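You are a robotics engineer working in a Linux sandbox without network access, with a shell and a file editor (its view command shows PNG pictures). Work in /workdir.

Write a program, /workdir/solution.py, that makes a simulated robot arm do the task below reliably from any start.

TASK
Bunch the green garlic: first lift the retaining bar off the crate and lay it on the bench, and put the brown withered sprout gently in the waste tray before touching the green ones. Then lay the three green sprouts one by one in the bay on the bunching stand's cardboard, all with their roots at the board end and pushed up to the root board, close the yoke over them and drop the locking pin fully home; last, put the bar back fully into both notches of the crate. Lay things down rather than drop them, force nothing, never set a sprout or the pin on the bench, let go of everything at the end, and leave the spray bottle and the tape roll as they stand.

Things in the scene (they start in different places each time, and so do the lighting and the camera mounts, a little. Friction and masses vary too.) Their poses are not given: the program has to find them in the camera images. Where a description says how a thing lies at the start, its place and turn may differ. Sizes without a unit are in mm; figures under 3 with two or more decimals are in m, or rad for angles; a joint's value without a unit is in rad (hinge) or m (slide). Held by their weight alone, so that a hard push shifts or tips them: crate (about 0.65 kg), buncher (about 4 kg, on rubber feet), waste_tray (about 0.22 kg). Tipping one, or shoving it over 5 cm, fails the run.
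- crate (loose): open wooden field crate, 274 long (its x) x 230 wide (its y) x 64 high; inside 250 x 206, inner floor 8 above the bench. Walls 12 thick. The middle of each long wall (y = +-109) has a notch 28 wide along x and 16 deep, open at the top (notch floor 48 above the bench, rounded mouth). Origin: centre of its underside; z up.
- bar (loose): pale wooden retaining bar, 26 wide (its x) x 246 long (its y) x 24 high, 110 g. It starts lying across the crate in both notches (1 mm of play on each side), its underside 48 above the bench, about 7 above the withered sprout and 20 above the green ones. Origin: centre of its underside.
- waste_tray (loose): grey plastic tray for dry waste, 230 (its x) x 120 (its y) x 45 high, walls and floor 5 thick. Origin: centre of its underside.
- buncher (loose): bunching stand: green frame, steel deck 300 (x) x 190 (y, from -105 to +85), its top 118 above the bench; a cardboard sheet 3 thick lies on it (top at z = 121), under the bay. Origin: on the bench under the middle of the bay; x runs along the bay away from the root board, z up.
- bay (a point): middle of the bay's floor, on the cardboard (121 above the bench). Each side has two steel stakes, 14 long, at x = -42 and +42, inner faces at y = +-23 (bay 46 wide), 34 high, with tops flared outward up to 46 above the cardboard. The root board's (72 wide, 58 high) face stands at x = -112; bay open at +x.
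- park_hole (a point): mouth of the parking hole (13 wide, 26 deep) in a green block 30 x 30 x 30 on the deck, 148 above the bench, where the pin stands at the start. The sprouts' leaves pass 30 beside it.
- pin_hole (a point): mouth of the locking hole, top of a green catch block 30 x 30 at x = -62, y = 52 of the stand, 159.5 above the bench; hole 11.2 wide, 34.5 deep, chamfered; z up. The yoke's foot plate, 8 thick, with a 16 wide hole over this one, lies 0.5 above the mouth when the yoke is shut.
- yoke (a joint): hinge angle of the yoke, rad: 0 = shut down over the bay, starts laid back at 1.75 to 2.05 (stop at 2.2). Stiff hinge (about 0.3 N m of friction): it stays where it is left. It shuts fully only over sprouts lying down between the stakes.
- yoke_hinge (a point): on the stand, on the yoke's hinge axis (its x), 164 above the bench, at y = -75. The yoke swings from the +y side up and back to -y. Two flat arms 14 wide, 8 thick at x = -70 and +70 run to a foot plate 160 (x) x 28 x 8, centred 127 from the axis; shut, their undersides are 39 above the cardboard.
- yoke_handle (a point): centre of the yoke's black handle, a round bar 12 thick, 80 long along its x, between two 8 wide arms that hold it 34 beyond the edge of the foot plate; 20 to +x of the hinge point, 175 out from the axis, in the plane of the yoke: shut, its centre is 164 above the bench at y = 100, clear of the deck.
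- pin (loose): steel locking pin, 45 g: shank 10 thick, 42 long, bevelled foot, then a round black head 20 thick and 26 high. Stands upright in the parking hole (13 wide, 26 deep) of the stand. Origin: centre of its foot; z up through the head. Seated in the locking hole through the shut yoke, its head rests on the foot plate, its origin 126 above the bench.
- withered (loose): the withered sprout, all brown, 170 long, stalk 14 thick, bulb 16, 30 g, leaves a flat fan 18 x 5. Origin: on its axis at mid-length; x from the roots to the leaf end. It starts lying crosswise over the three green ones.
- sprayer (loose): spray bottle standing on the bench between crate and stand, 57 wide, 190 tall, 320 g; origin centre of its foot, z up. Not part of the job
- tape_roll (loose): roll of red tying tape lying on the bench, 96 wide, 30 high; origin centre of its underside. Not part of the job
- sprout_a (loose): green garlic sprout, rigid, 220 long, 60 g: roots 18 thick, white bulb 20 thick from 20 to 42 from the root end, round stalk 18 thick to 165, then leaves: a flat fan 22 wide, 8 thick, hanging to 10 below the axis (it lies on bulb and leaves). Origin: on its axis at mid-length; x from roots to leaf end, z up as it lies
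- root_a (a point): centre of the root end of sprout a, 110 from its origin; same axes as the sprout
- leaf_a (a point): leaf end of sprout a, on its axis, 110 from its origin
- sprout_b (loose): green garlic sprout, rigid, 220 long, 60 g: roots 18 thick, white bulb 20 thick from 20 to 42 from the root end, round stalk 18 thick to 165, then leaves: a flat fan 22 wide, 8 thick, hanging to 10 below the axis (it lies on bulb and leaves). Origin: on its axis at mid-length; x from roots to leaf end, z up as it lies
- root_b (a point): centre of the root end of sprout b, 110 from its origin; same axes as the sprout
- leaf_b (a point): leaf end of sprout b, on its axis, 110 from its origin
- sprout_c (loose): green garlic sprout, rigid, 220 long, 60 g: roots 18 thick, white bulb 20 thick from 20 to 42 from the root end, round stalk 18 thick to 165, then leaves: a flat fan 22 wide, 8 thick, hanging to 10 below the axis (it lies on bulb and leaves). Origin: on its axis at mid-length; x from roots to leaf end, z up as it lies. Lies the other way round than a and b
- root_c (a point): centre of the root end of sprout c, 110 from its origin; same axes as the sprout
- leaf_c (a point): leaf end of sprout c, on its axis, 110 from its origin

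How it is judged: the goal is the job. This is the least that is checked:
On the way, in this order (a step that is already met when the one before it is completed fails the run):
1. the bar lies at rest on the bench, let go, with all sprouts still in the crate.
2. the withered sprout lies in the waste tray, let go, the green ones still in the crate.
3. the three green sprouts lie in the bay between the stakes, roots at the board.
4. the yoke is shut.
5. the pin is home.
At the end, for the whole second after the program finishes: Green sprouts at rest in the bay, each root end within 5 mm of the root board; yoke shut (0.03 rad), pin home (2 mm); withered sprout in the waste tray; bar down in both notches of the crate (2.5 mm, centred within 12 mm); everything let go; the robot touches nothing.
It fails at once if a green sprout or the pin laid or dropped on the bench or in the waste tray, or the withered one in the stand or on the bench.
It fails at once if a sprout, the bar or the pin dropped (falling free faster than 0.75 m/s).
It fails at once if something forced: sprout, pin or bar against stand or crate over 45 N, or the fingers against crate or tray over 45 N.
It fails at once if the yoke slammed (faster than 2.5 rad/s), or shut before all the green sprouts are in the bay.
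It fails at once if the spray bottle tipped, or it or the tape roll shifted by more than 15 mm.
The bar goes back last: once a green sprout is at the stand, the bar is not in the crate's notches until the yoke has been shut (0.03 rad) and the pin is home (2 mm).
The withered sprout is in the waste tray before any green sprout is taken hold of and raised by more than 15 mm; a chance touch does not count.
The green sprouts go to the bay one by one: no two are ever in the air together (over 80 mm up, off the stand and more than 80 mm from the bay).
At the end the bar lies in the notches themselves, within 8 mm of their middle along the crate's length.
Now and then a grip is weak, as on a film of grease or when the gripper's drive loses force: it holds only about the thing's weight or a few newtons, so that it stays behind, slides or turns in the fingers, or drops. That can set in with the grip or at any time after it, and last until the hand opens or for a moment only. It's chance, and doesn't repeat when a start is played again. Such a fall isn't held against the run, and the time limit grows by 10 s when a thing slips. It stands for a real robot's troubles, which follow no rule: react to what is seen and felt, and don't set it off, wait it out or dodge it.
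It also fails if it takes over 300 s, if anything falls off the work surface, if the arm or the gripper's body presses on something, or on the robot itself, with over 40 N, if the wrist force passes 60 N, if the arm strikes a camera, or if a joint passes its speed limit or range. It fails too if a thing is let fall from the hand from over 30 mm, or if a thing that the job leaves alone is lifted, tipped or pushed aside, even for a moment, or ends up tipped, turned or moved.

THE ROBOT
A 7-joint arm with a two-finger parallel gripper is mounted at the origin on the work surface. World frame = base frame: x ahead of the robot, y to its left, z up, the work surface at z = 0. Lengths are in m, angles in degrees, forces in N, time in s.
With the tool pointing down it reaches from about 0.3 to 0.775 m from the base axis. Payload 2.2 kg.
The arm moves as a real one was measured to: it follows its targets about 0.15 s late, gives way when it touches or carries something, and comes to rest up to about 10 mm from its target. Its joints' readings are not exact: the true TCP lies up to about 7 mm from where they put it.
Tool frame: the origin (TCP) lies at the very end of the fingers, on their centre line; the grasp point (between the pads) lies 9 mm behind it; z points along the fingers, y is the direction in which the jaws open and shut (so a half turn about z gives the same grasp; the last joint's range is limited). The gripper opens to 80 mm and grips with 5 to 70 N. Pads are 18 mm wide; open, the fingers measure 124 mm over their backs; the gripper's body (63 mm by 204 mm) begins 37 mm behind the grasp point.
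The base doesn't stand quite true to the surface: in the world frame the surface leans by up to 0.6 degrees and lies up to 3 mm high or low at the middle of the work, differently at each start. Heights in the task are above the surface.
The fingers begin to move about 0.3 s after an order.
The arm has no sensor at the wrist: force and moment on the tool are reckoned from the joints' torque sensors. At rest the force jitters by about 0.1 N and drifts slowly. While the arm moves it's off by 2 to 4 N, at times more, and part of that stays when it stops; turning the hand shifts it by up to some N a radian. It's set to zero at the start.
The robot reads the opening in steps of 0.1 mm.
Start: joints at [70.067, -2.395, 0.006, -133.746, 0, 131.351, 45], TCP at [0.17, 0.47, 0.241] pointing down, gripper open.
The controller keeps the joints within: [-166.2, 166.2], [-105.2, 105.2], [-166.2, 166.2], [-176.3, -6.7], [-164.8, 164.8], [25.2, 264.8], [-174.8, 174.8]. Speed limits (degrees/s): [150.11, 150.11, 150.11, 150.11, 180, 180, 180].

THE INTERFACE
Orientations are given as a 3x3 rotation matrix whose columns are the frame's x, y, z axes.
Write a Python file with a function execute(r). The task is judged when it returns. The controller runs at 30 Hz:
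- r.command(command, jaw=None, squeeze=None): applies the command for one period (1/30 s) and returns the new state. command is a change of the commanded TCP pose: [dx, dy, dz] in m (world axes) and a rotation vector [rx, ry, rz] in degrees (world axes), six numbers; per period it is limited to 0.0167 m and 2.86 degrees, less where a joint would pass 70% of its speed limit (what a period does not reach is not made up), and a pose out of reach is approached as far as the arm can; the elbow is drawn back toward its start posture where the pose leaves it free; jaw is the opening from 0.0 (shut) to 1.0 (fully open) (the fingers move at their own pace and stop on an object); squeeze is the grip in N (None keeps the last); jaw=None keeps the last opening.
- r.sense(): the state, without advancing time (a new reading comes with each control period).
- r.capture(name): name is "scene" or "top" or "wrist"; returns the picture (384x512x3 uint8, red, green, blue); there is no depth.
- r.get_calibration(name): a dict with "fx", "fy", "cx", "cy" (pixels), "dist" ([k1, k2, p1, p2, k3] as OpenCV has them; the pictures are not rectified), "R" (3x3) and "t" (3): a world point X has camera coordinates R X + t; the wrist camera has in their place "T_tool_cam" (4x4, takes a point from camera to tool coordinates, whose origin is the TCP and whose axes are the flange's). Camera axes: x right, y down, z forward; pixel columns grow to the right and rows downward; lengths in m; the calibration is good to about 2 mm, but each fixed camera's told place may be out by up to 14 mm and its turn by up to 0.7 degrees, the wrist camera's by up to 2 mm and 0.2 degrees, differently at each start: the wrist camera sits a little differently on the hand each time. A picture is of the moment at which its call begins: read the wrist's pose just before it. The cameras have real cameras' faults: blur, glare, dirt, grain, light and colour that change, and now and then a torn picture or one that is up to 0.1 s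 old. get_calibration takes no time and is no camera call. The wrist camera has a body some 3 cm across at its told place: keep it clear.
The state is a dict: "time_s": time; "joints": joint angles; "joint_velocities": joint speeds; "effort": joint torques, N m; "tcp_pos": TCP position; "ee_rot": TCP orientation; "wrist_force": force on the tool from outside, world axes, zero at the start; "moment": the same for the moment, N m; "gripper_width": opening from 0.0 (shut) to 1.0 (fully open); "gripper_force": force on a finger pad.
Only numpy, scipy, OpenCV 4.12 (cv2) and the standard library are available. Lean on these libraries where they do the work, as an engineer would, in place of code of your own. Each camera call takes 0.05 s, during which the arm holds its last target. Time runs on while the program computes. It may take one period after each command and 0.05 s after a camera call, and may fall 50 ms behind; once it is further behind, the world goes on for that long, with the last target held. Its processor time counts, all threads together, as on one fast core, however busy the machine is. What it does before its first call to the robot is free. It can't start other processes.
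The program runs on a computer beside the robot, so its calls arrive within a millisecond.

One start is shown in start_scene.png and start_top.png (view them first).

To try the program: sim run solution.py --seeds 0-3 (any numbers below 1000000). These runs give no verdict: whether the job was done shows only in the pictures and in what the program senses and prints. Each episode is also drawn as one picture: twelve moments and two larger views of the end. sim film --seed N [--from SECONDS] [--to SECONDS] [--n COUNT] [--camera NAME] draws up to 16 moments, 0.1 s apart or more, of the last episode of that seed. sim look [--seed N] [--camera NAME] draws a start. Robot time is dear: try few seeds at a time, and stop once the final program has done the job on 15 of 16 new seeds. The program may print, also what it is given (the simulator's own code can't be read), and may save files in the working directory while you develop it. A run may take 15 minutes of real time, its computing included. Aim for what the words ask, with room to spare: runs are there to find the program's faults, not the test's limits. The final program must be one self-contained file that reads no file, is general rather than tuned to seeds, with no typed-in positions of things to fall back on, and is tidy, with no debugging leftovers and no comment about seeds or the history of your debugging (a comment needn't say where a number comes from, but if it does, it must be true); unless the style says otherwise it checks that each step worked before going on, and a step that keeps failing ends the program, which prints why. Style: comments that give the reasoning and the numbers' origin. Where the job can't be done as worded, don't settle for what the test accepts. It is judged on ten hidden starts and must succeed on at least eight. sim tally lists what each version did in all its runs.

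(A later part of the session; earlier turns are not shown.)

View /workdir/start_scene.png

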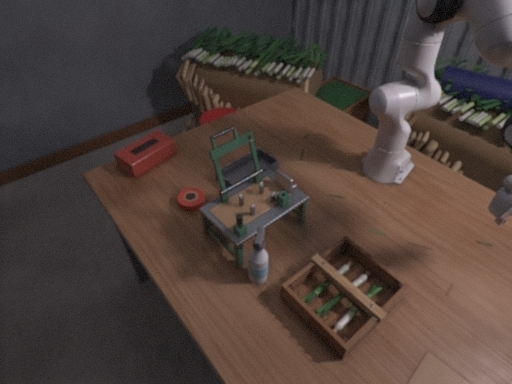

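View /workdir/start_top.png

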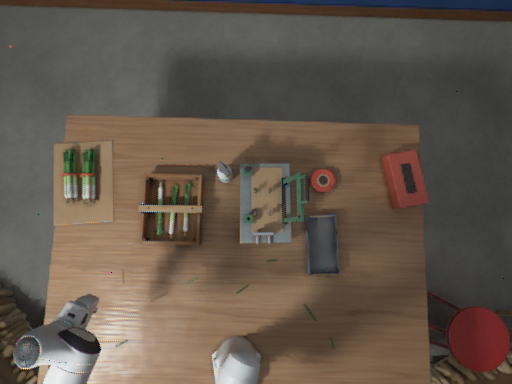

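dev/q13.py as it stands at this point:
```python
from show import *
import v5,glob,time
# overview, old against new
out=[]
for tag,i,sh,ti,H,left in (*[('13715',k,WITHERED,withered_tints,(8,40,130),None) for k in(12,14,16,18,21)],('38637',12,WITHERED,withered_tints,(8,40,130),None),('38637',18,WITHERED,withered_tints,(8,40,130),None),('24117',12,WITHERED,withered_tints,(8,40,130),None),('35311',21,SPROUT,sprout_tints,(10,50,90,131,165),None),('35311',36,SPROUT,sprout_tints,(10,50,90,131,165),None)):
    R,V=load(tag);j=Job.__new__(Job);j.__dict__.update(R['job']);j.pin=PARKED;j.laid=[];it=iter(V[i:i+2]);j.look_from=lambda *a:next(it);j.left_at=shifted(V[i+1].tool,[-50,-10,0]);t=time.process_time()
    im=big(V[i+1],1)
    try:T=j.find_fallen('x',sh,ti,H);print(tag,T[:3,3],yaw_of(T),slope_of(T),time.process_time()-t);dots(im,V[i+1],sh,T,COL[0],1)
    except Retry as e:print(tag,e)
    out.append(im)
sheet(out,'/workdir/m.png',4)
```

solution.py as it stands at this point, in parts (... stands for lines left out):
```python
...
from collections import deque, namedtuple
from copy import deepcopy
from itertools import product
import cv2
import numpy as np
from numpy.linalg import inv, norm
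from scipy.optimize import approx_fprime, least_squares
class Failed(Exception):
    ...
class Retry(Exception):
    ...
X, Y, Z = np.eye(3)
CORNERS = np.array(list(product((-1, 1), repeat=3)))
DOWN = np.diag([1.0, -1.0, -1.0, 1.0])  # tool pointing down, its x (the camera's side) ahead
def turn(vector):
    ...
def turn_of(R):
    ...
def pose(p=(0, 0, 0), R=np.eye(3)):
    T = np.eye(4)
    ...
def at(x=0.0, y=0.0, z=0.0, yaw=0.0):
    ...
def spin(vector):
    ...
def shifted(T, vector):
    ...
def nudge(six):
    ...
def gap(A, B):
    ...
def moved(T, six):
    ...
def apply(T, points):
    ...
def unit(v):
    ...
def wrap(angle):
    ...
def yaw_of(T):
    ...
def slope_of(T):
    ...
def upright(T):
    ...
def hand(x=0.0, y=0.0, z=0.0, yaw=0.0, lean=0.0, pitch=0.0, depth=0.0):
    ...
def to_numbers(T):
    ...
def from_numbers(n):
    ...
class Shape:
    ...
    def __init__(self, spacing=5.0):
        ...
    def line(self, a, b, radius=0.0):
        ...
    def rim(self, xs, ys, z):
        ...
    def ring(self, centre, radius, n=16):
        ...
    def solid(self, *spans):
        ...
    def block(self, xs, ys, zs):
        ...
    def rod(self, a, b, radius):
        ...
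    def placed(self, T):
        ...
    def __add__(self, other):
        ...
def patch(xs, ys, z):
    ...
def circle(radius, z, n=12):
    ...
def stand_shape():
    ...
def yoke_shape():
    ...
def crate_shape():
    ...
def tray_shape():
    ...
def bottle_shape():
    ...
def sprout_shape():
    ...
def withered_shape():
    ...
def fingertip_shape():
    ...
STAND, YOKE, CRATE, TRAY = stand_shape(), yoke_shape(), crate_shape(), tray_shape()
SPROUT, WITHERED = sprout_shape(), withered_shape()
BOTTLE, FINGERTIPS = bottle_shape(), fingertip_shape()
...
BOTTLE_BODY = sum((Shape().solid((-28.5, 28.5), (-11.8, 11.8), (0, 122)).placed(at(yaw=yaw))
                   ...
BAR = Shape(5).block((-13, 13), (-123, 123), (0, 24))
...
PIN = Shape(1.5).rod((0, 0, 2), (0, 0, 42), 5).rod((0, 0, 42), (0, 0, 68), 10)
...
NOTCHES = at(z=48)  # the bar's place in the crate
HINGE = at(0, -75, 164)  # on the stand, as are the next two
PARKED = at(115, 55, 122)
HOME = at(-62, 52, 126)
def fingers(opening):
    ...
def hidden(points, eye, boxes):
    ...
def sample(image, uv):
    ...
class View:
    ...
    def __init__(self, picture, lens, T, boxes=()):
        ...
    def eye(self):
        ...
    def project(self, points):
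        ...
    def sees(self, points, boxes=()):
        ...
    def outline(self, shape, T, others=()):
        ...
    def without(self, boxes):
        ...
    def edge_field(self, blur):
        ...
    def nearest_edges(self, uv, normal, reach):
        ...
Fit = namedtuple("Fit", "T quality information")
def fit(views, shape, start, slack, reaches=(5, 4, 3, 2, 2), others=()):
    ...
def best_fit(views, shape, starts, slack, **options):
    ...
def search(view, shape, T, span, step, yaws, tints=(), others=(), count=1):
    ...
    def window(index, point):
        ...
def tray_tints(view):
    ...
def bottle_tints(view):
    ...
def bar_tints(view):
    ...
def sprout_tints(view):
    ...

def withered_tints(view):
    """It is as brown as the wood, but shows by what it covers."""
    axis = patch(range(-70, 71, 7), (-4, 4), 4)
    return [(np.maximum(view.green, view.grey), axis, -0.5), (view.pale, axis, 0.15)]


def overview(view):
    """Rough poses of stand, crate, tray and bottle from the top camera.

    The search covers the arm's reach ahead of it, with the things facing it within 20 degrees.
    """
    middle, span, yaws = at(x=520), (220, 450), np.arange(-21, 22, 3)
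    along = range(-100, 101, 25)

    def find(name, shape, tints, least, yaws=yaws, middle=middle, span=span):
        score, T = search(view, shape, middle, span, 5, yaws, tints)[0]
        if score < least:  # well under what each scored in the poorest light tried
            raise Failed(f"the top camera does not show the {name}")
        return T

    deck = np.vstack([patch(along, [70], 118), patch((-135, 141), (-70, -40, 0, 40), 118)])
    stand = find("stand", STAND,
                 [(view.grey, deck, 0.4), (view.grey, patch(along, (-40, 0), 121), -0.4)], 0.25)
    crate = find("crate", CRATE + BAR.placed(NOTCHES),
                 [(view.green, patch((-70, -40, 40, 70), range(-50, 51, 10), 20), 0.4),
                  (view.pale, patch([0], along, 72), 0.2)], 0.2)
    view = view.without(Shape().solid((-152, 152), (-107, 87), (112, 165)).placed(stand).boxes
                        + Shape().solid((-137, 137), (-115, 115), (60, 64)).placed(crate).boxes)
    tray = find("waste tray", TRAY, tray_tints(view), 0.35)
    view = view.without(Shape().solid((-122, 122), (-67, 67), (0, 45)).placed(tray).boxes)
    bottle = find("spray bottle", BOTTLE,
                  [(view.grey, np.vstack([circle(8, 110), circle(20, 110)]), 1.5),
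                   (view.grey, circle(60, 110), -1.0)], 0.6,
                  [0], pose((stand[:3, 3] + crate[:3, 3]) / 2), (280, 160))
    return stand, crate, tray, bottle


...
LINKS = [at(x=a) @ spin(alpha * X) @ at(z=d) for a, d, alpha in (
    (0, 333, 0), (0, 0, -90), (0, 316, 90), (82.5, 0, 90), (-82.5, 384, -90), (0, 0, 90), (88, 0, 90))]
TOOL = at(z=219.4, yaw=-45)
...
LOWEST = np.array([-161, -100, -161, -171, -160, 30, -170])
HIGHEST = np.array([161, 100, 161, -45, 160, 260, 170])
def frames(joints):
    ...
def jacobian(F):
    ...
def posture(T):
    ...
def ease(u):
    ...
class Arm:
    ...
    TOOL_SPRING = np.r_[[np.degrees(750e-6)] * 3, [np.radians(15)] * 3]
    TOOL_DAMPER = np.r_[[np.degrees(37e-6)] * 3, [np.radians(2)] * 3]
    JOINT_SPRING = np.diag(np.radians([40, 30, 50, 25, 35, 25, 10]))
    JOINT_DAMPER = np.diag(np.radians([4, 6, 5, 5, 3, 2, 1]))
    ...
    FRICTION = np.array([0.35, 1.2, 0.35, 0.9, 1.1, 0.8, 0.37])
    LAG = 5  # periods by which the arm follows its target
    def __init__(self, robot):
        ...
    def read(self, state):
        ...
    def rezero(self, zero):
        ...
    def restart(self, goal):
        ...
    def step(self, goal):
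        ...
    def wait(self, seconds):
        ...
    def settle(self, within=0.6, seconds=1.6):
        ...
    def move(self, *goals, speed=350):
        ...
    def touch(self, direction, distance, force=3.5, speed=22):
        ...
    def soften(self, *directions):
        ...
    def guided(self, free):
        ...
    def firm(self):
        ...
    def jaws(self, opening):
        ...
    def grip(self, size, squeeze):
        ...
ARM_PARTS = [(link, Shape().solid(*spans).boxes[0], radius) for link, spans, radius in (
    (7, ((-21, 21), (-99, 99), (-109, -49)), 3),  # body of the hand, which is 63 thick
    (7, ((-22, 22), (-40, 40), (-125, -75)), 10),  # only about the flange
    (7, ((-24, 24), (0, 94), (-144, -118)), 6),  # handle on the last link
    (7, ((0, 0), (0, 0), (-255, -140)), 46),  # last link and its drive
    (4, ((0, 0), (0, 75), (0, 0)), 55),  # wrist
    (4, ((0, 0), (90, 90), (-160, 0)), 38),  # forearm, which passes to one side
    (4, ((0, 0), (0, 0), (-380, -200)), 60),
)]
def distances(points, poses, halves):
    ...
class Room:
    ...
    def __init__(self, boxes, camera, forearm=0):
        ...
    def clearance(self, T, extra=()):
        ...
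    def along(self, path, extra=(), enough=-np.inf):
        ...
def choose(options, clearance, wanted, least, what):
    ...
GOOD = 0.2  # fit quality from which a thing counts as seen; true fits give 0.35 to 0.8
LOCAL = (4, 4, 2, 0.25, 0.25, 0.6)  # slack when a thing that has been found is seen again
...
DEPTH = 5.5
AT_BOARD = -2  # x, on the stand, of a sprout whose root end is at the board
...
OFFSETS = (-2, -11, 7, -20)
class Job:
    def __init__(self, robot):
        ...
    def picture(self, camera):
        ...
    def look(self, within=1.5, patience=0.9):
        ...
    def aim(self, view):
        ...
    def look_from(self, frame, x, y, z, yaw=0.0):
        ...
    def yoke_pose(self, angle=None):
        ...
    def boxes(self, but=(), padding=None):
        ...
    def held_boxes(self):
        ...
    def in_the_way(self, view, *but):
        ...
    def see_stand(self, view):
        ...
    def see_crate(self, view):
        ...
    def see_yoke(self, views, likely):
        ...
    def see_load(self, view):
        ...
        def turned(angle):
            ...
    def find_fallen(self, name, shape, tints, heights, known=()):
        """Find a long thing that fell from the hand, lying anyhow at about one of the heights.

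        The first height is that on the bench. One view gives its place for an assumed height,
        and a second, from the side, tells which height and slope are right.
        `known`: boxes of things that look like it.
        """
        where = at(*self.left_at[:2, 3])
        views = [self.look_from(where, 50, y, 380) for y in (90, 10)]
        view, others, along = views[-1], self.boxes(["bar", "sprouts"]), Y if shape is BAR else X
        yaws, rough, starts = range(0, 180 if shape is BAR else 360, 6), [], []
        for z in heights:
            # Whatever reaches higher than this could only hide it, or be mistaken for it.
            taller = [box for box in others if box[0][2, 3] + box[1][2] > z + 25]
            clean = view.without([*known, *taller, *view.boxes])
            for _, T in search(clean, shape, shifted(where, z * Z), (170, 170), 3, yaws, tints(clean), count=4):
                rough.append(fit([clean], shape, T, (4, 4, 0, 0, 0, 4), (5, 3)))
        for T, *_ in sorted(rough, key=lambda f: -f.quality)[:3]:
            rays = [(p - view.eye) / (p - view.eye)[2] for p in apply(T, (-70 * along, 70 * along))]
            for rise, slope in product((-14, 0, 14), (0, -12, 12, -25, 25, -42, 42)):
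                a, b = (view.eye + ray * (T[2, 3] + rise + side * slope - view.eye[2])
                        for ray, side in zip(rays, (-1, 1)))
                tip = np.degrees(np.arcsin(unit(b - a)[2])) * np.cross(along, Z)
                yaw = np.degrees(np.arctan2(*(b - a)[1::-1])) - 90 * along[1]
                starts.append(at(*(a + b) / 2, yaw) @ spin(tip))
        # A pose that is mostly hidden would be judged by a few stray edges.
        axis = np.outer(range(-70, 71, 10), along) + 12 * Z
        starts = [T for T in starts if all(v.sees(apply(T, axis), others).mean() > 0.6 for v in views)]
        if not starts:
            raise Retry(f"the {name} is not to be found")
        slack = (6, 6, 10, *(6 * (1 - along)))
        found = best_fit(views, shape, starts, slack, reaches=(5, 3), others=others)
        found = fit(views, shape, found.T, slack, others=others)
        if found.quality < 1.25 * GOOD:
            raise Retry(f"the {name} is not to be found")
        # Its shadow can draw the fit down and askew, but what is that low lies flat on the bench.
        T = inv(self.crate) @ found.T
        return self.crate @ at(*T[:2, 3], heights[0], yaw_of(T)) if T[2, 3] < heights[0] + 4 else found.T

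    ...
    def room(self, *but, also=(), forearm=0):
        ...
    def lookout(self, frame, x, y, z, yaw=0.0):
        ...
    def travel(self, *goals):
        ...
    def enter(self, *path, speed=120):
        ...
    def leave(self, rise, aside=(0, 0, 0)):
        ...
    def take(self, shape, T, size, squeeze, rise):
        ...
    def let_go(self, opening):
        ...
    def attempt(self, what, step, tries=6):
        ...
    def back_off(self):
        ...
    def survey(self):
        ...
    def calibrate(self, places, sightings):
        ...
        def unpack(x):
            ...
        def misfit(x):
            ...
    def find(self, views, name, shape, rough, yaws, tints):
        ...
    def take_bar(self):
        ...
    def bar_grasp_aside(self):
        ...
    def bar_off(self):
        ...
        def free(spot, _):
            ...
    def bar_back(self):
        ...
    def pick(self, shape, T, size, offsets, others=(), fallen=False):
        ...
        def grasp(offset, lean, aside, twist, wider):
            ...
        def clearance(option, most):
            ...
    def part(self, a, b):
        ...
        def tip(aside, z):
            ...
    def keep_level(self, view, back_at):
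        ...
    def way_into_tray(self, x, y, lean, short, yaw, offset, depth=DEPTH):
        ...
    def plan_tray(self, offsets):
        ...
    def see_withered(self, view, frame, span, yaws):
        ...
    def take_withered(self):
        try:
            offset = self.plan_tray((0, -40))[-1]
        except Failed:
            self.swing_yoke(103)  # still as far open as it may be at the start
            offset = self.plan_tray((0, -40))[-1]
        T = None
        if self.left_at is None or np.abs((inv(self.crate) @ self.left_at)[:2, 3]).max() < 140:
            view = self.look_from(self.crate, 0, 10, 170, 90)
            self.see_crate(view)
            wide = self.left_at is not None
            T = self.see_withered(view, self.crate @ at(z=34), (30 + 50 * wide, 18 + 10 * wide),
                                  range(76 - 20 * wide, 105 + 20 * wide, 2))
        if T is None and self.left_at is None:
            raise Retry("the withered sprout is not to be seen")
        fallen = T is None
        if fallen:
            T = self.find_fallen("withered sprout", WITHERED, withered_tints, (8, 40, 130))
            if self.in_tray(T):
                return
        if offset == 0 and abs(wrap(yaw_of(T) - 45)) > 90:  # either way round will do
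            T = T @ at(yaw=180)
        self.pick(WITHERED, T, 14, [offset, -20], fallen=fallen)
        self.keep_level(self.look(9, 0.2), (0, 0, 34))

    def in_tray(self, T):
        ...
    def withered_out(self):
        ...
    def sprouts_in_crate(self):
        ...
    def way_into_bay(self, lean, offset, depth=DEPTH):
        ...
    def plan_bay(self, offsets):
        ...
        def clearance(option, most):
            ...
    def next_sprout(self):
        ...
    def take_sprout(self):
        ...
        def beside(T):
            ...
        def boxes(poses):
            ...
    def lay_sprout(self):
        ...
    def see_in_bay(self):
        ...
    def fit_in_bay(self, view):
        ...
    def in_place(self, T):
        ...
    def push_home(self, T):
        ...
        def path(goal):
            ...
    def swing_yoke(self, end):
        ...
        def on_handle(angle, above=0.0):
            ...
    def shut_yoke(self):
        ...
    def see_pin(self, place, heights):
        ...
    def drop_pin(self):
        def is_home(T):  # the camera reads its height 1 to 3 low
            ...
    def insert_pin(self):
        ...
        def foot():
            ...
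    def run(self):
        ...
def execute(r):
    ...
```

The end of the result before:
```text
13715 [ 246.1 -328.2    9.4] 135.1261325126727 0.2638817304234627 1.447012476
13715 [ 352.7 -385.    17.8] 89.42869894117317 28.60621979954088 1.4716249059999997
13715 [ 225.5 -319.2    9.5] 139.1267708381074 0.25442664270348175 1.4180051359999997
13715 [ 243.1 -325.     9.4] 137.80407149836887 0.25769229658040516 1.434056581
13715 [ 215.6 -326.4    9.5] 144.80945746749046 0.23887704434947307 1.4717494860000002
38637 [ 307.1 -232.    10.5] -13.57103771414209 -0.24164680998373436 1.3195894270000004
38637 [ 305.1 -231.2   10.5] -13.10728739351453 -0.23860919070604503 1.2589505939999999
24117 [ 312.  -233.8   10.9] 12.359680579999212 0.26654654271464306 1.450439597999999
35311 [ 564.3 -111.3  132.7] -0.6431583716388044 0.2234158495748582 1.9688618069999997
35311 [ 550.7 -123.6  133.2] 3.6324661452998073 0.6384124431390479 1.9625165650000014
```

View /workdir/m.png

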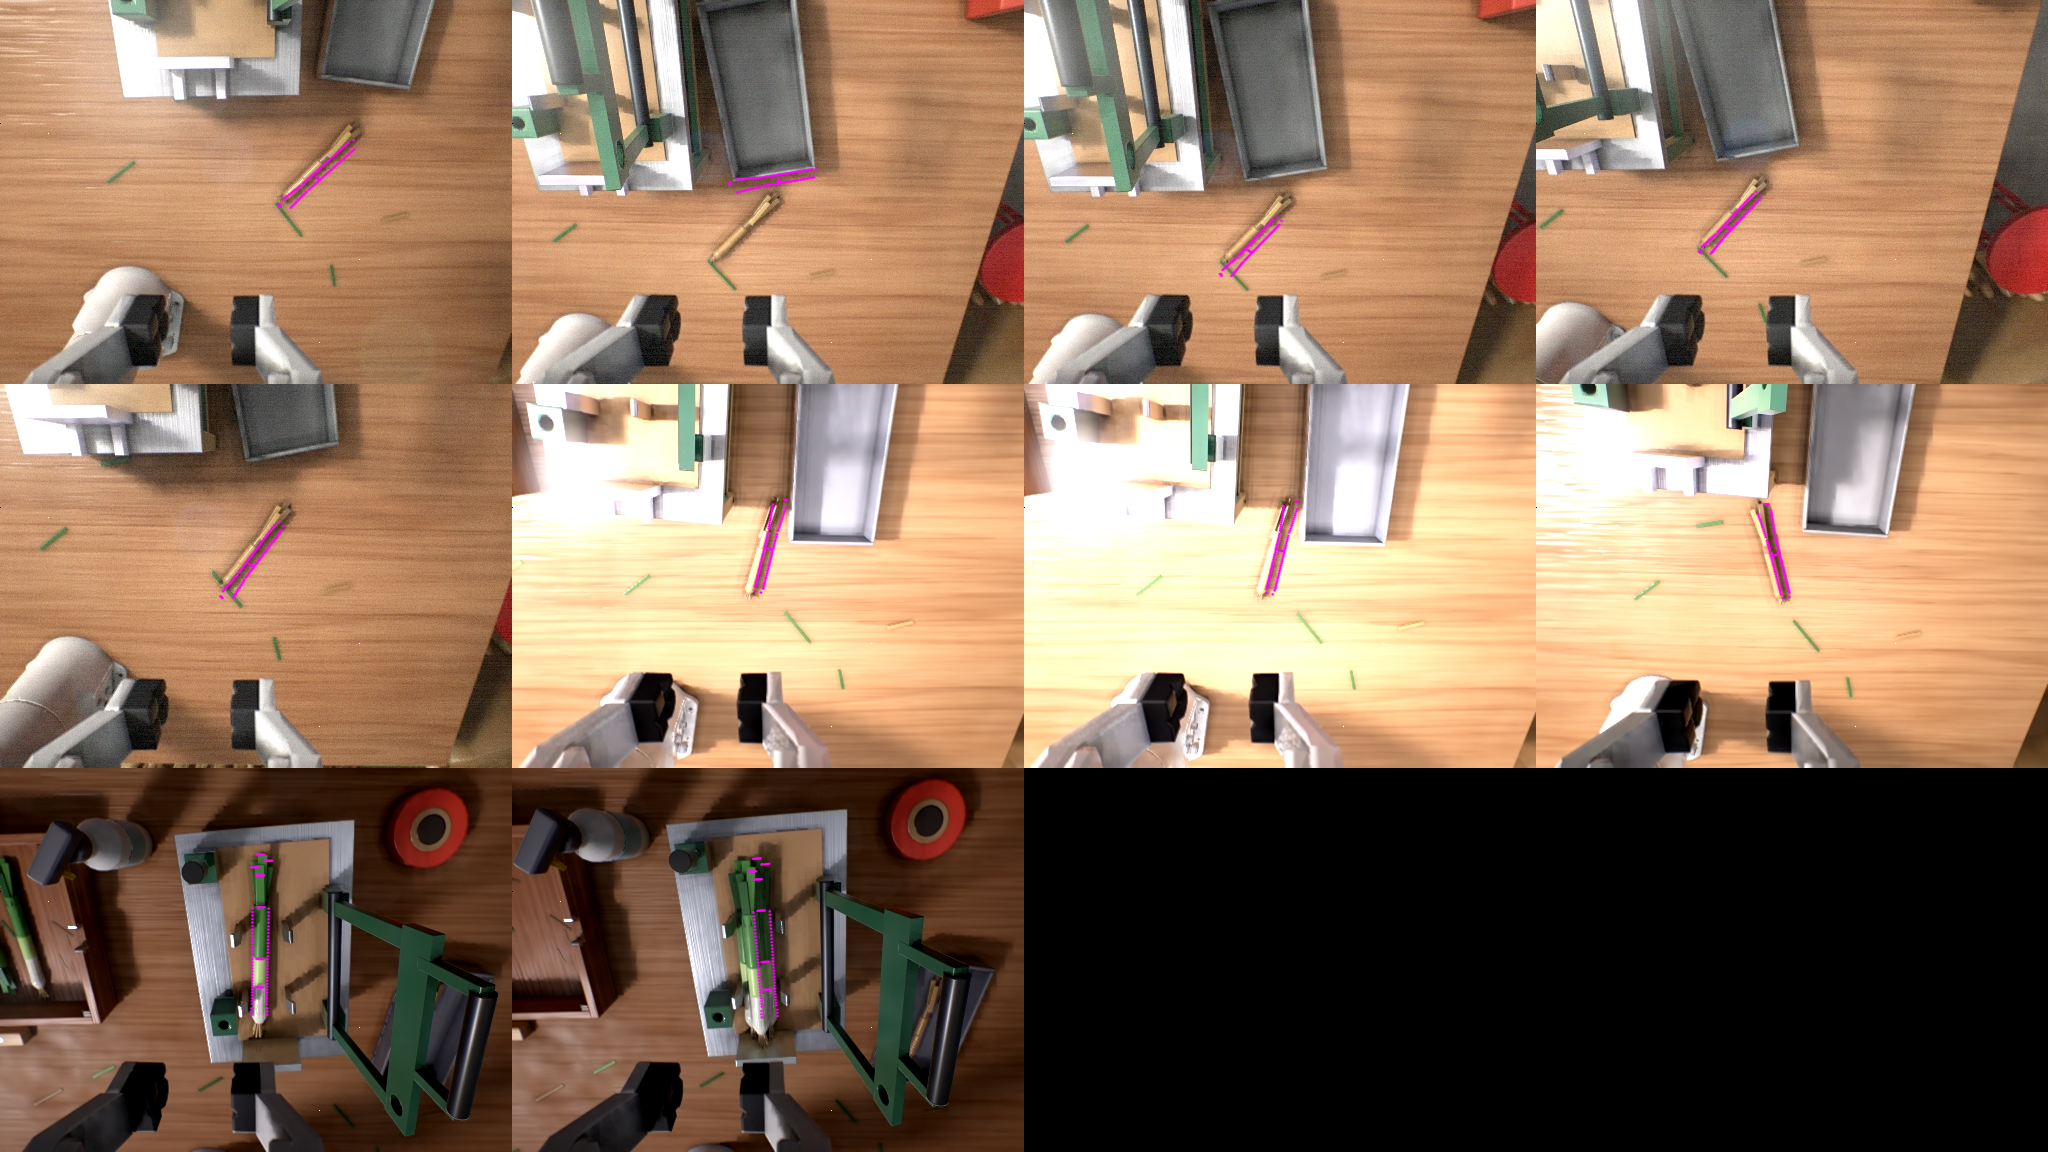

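```bash
cd /workdir && cat > dev/e16.py <<'E'
exec(open('dev/ed.py').read())
rep('''def overview(view):''','''def stray_withered_tints(view):
    """On bare wood it is a little yellower and paler than what is beside it."""
    axis, sides = patch(range(-70, 71, 7), (-3, 3), 4), patch(range(-70, 71, 7), (-17, 17), 4)
    return [(view.green, axis, 1.0), (view.green, sides, -1.0), (view.pale, axis, 0.3), (view.pale, sides, -0.3)]


def overview(view):''')
rep('WITHERED, withered_tints, (8, 40, 130))','WITHERED, stray_withered_tints, (8, 40, 130))')
rep('''            for _, T in search(clean, shape, shifted(where, z * Z), (170, 170), 3, yaws, tints(clean), count=4):
                rough.append(fit([clean], shape, T, (4, 4, 0, 0, 0, 4), (5, 3)))
        for T, *_ in sorted(rough, key=lambda f: -f.quality)[:3]:
''','''            rough += search(clean, shape, shifted(where, z * Z), (170, 170), 3, yaws, tints(clean))
        best = max(score for score, _ in rough)
        for T in [T for score, T in rough if score > 0.8 * best]:
''')
save()
E
cp solution.py dev/pre16.py; python3 dev/e16.py; cd dev; sed -i 's/,withered_tints/,stray_withered_tints/g' q13.py; python3 q13.py
```

View /workdir/m.png

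```text
13715 [ 272.7 -331.9   16.5] -45.98773775092105 -18.906622245296216 1.272784259
13715 the x is not to be found
13715 the x is not to be found
13715 [ 493.7 -263.3   25.2] 1.6234268394201552 -3.4089648569582245 1.3707101970000002
13715 [ 234.8 -329.6    9.4] -34.561042527006386 -0.23700707047907632 1.3093909339999996
38637 [334.4 -88.   11.5] 97.09289227428643 0.43551090841030626 1.3348651329999992
38637 [ 295.7 -243.1   10.4] 166.06471432852055 0.2440215859982741 1.5536671679999987
24117 [ 310.1 -221.9   10.8] 11.866995287263196 0.2717645006959351 1.3524723199999986
35311 [ 564.3 -111.3  132.6] -0.6054855298115187 0.5860632428969967 1.6565064269999983
35311 [ 550.6 -123.6  133.2] 3.5649736549486764 0.07504607181577971 1.6844046870000007
```

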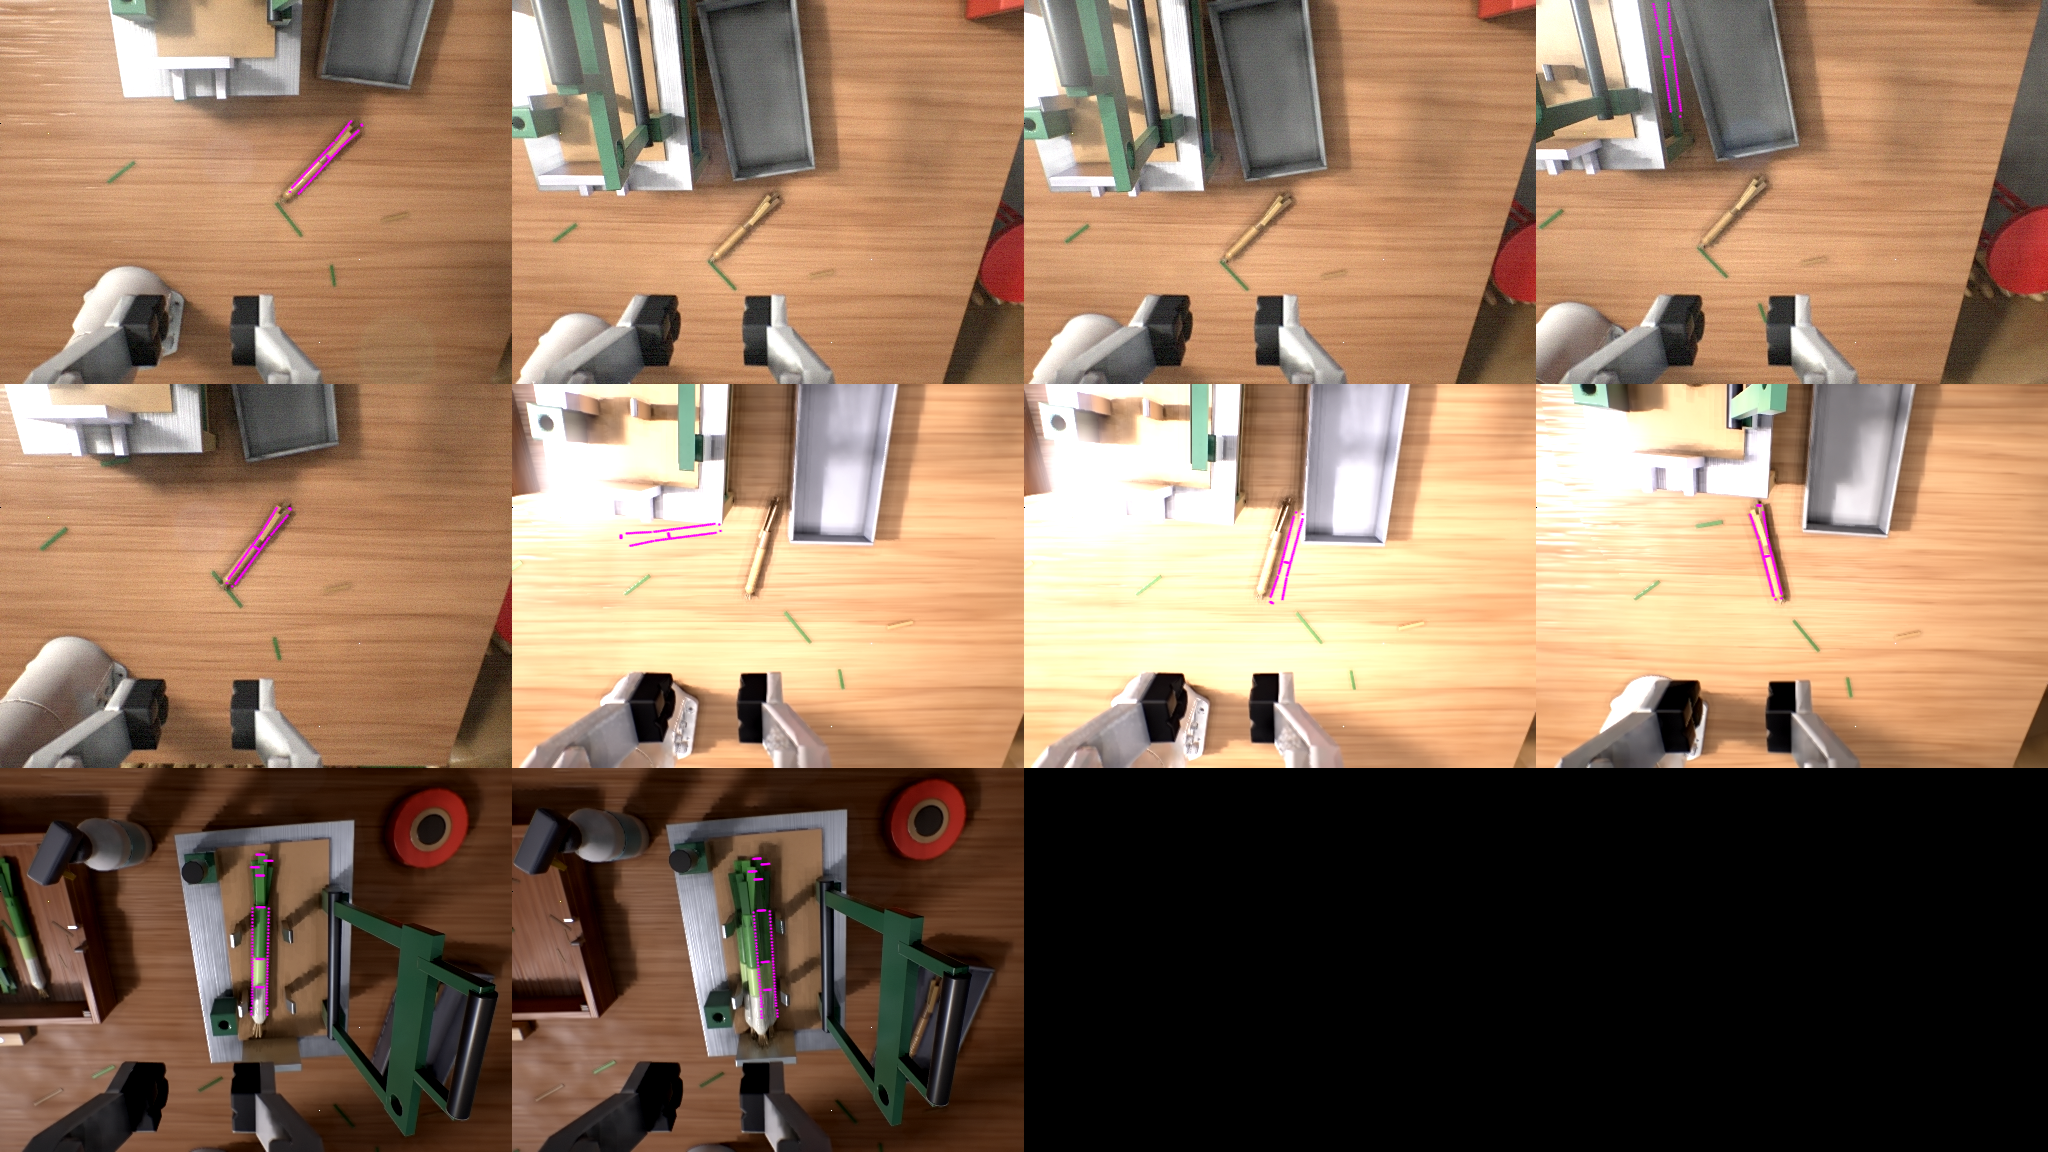

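```bash
cd /workdir && cat > dev/e17.py <<'E'
exec(open('dev/ed.py').read())
between("    return [(view.green, axis, 1.0)","\n\ndef overview",'''    brown = view.green * (view.green < 0.9)
    return [(brown, axis, 0.7), (brown, sides, -0.7), (view.pale, axis, 0.1), (view.pale, sides, -0.1)]
''')
between("            rough += search(clean","            rays = [",'''            for score, T in search(clean, shape, shifted(where, z * Z), (170, 170), 3, yaws, tints(clean), count=4):
                found = fit([clean], shape, T, (4, 4, 0, 0, 0, 4), (3, 2))
                rough.append((score + found.quality, found.T))
        for _, T in sorted(rough, key=lambda found: -found[0])[:2]:
''')
rep("reaches=(5, 3), others=others)\n        found = fit(views, shape, found.T, slack, others=others)","reaches=(5, 3), others=others)\n        found = fit(views, shape, found.T, slack, (3, 2, 2), others)")
rep('''        return self.crate @ at(*T[:2, 3], heights[0], yaw_of(T)) if T[2, 3] < heights[0] + 4 else found.T''','''        if T[2, 3] < heights[0] + 10:
            return self.crate @ at(*T[:2, 3], heights[0], yaw_of(T))
        return found.T''')
save()
E
python3 dev/e17.py; cd dev; python3 q13.py
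```

View /workdir/m.png

```text
13715 [ 273.6 -331.4   19.4] -46.81951227720377 -21.44996950614574 1.291421347
13715 [ 259.6 -330.7    9.4] -37.47339232121292 -0.24541489786355827 1.1700288200000002
13715 [ 256.  -328.5    9.4] -39.290301499485544 -0.2503404328887638 1.1561088249999996
13715 [ 259.3 -326.8    9.4] -41.06715666954061 -0.2549139611167659 1.3482280580000001
13715 [ 251.7 -330.1   30.3] -43.344303181084676 -26.785032089149755 1.3791566500000005
38637 [334.4 -87.8  11.5] 97.10706152348301 0.4355341418039676 1.3550987810000006
38637 [ 447.9 -194.7  120.6] 173.23806863076854 -8.028403449719473 1.1720945689999986
24117 [ 310.  -221.9   10.8] 11.876996984071475 0.27165877275042705 1.283306403000001
35311 [ 565.3 -111.7  130.8] -1.6214126925257553 -4.915733622690889 1.6301907460000002
35311 [ 550.7 -123.6  133.2] 3.622147517610231 0.6326484148940283 1.5642706010000005
```

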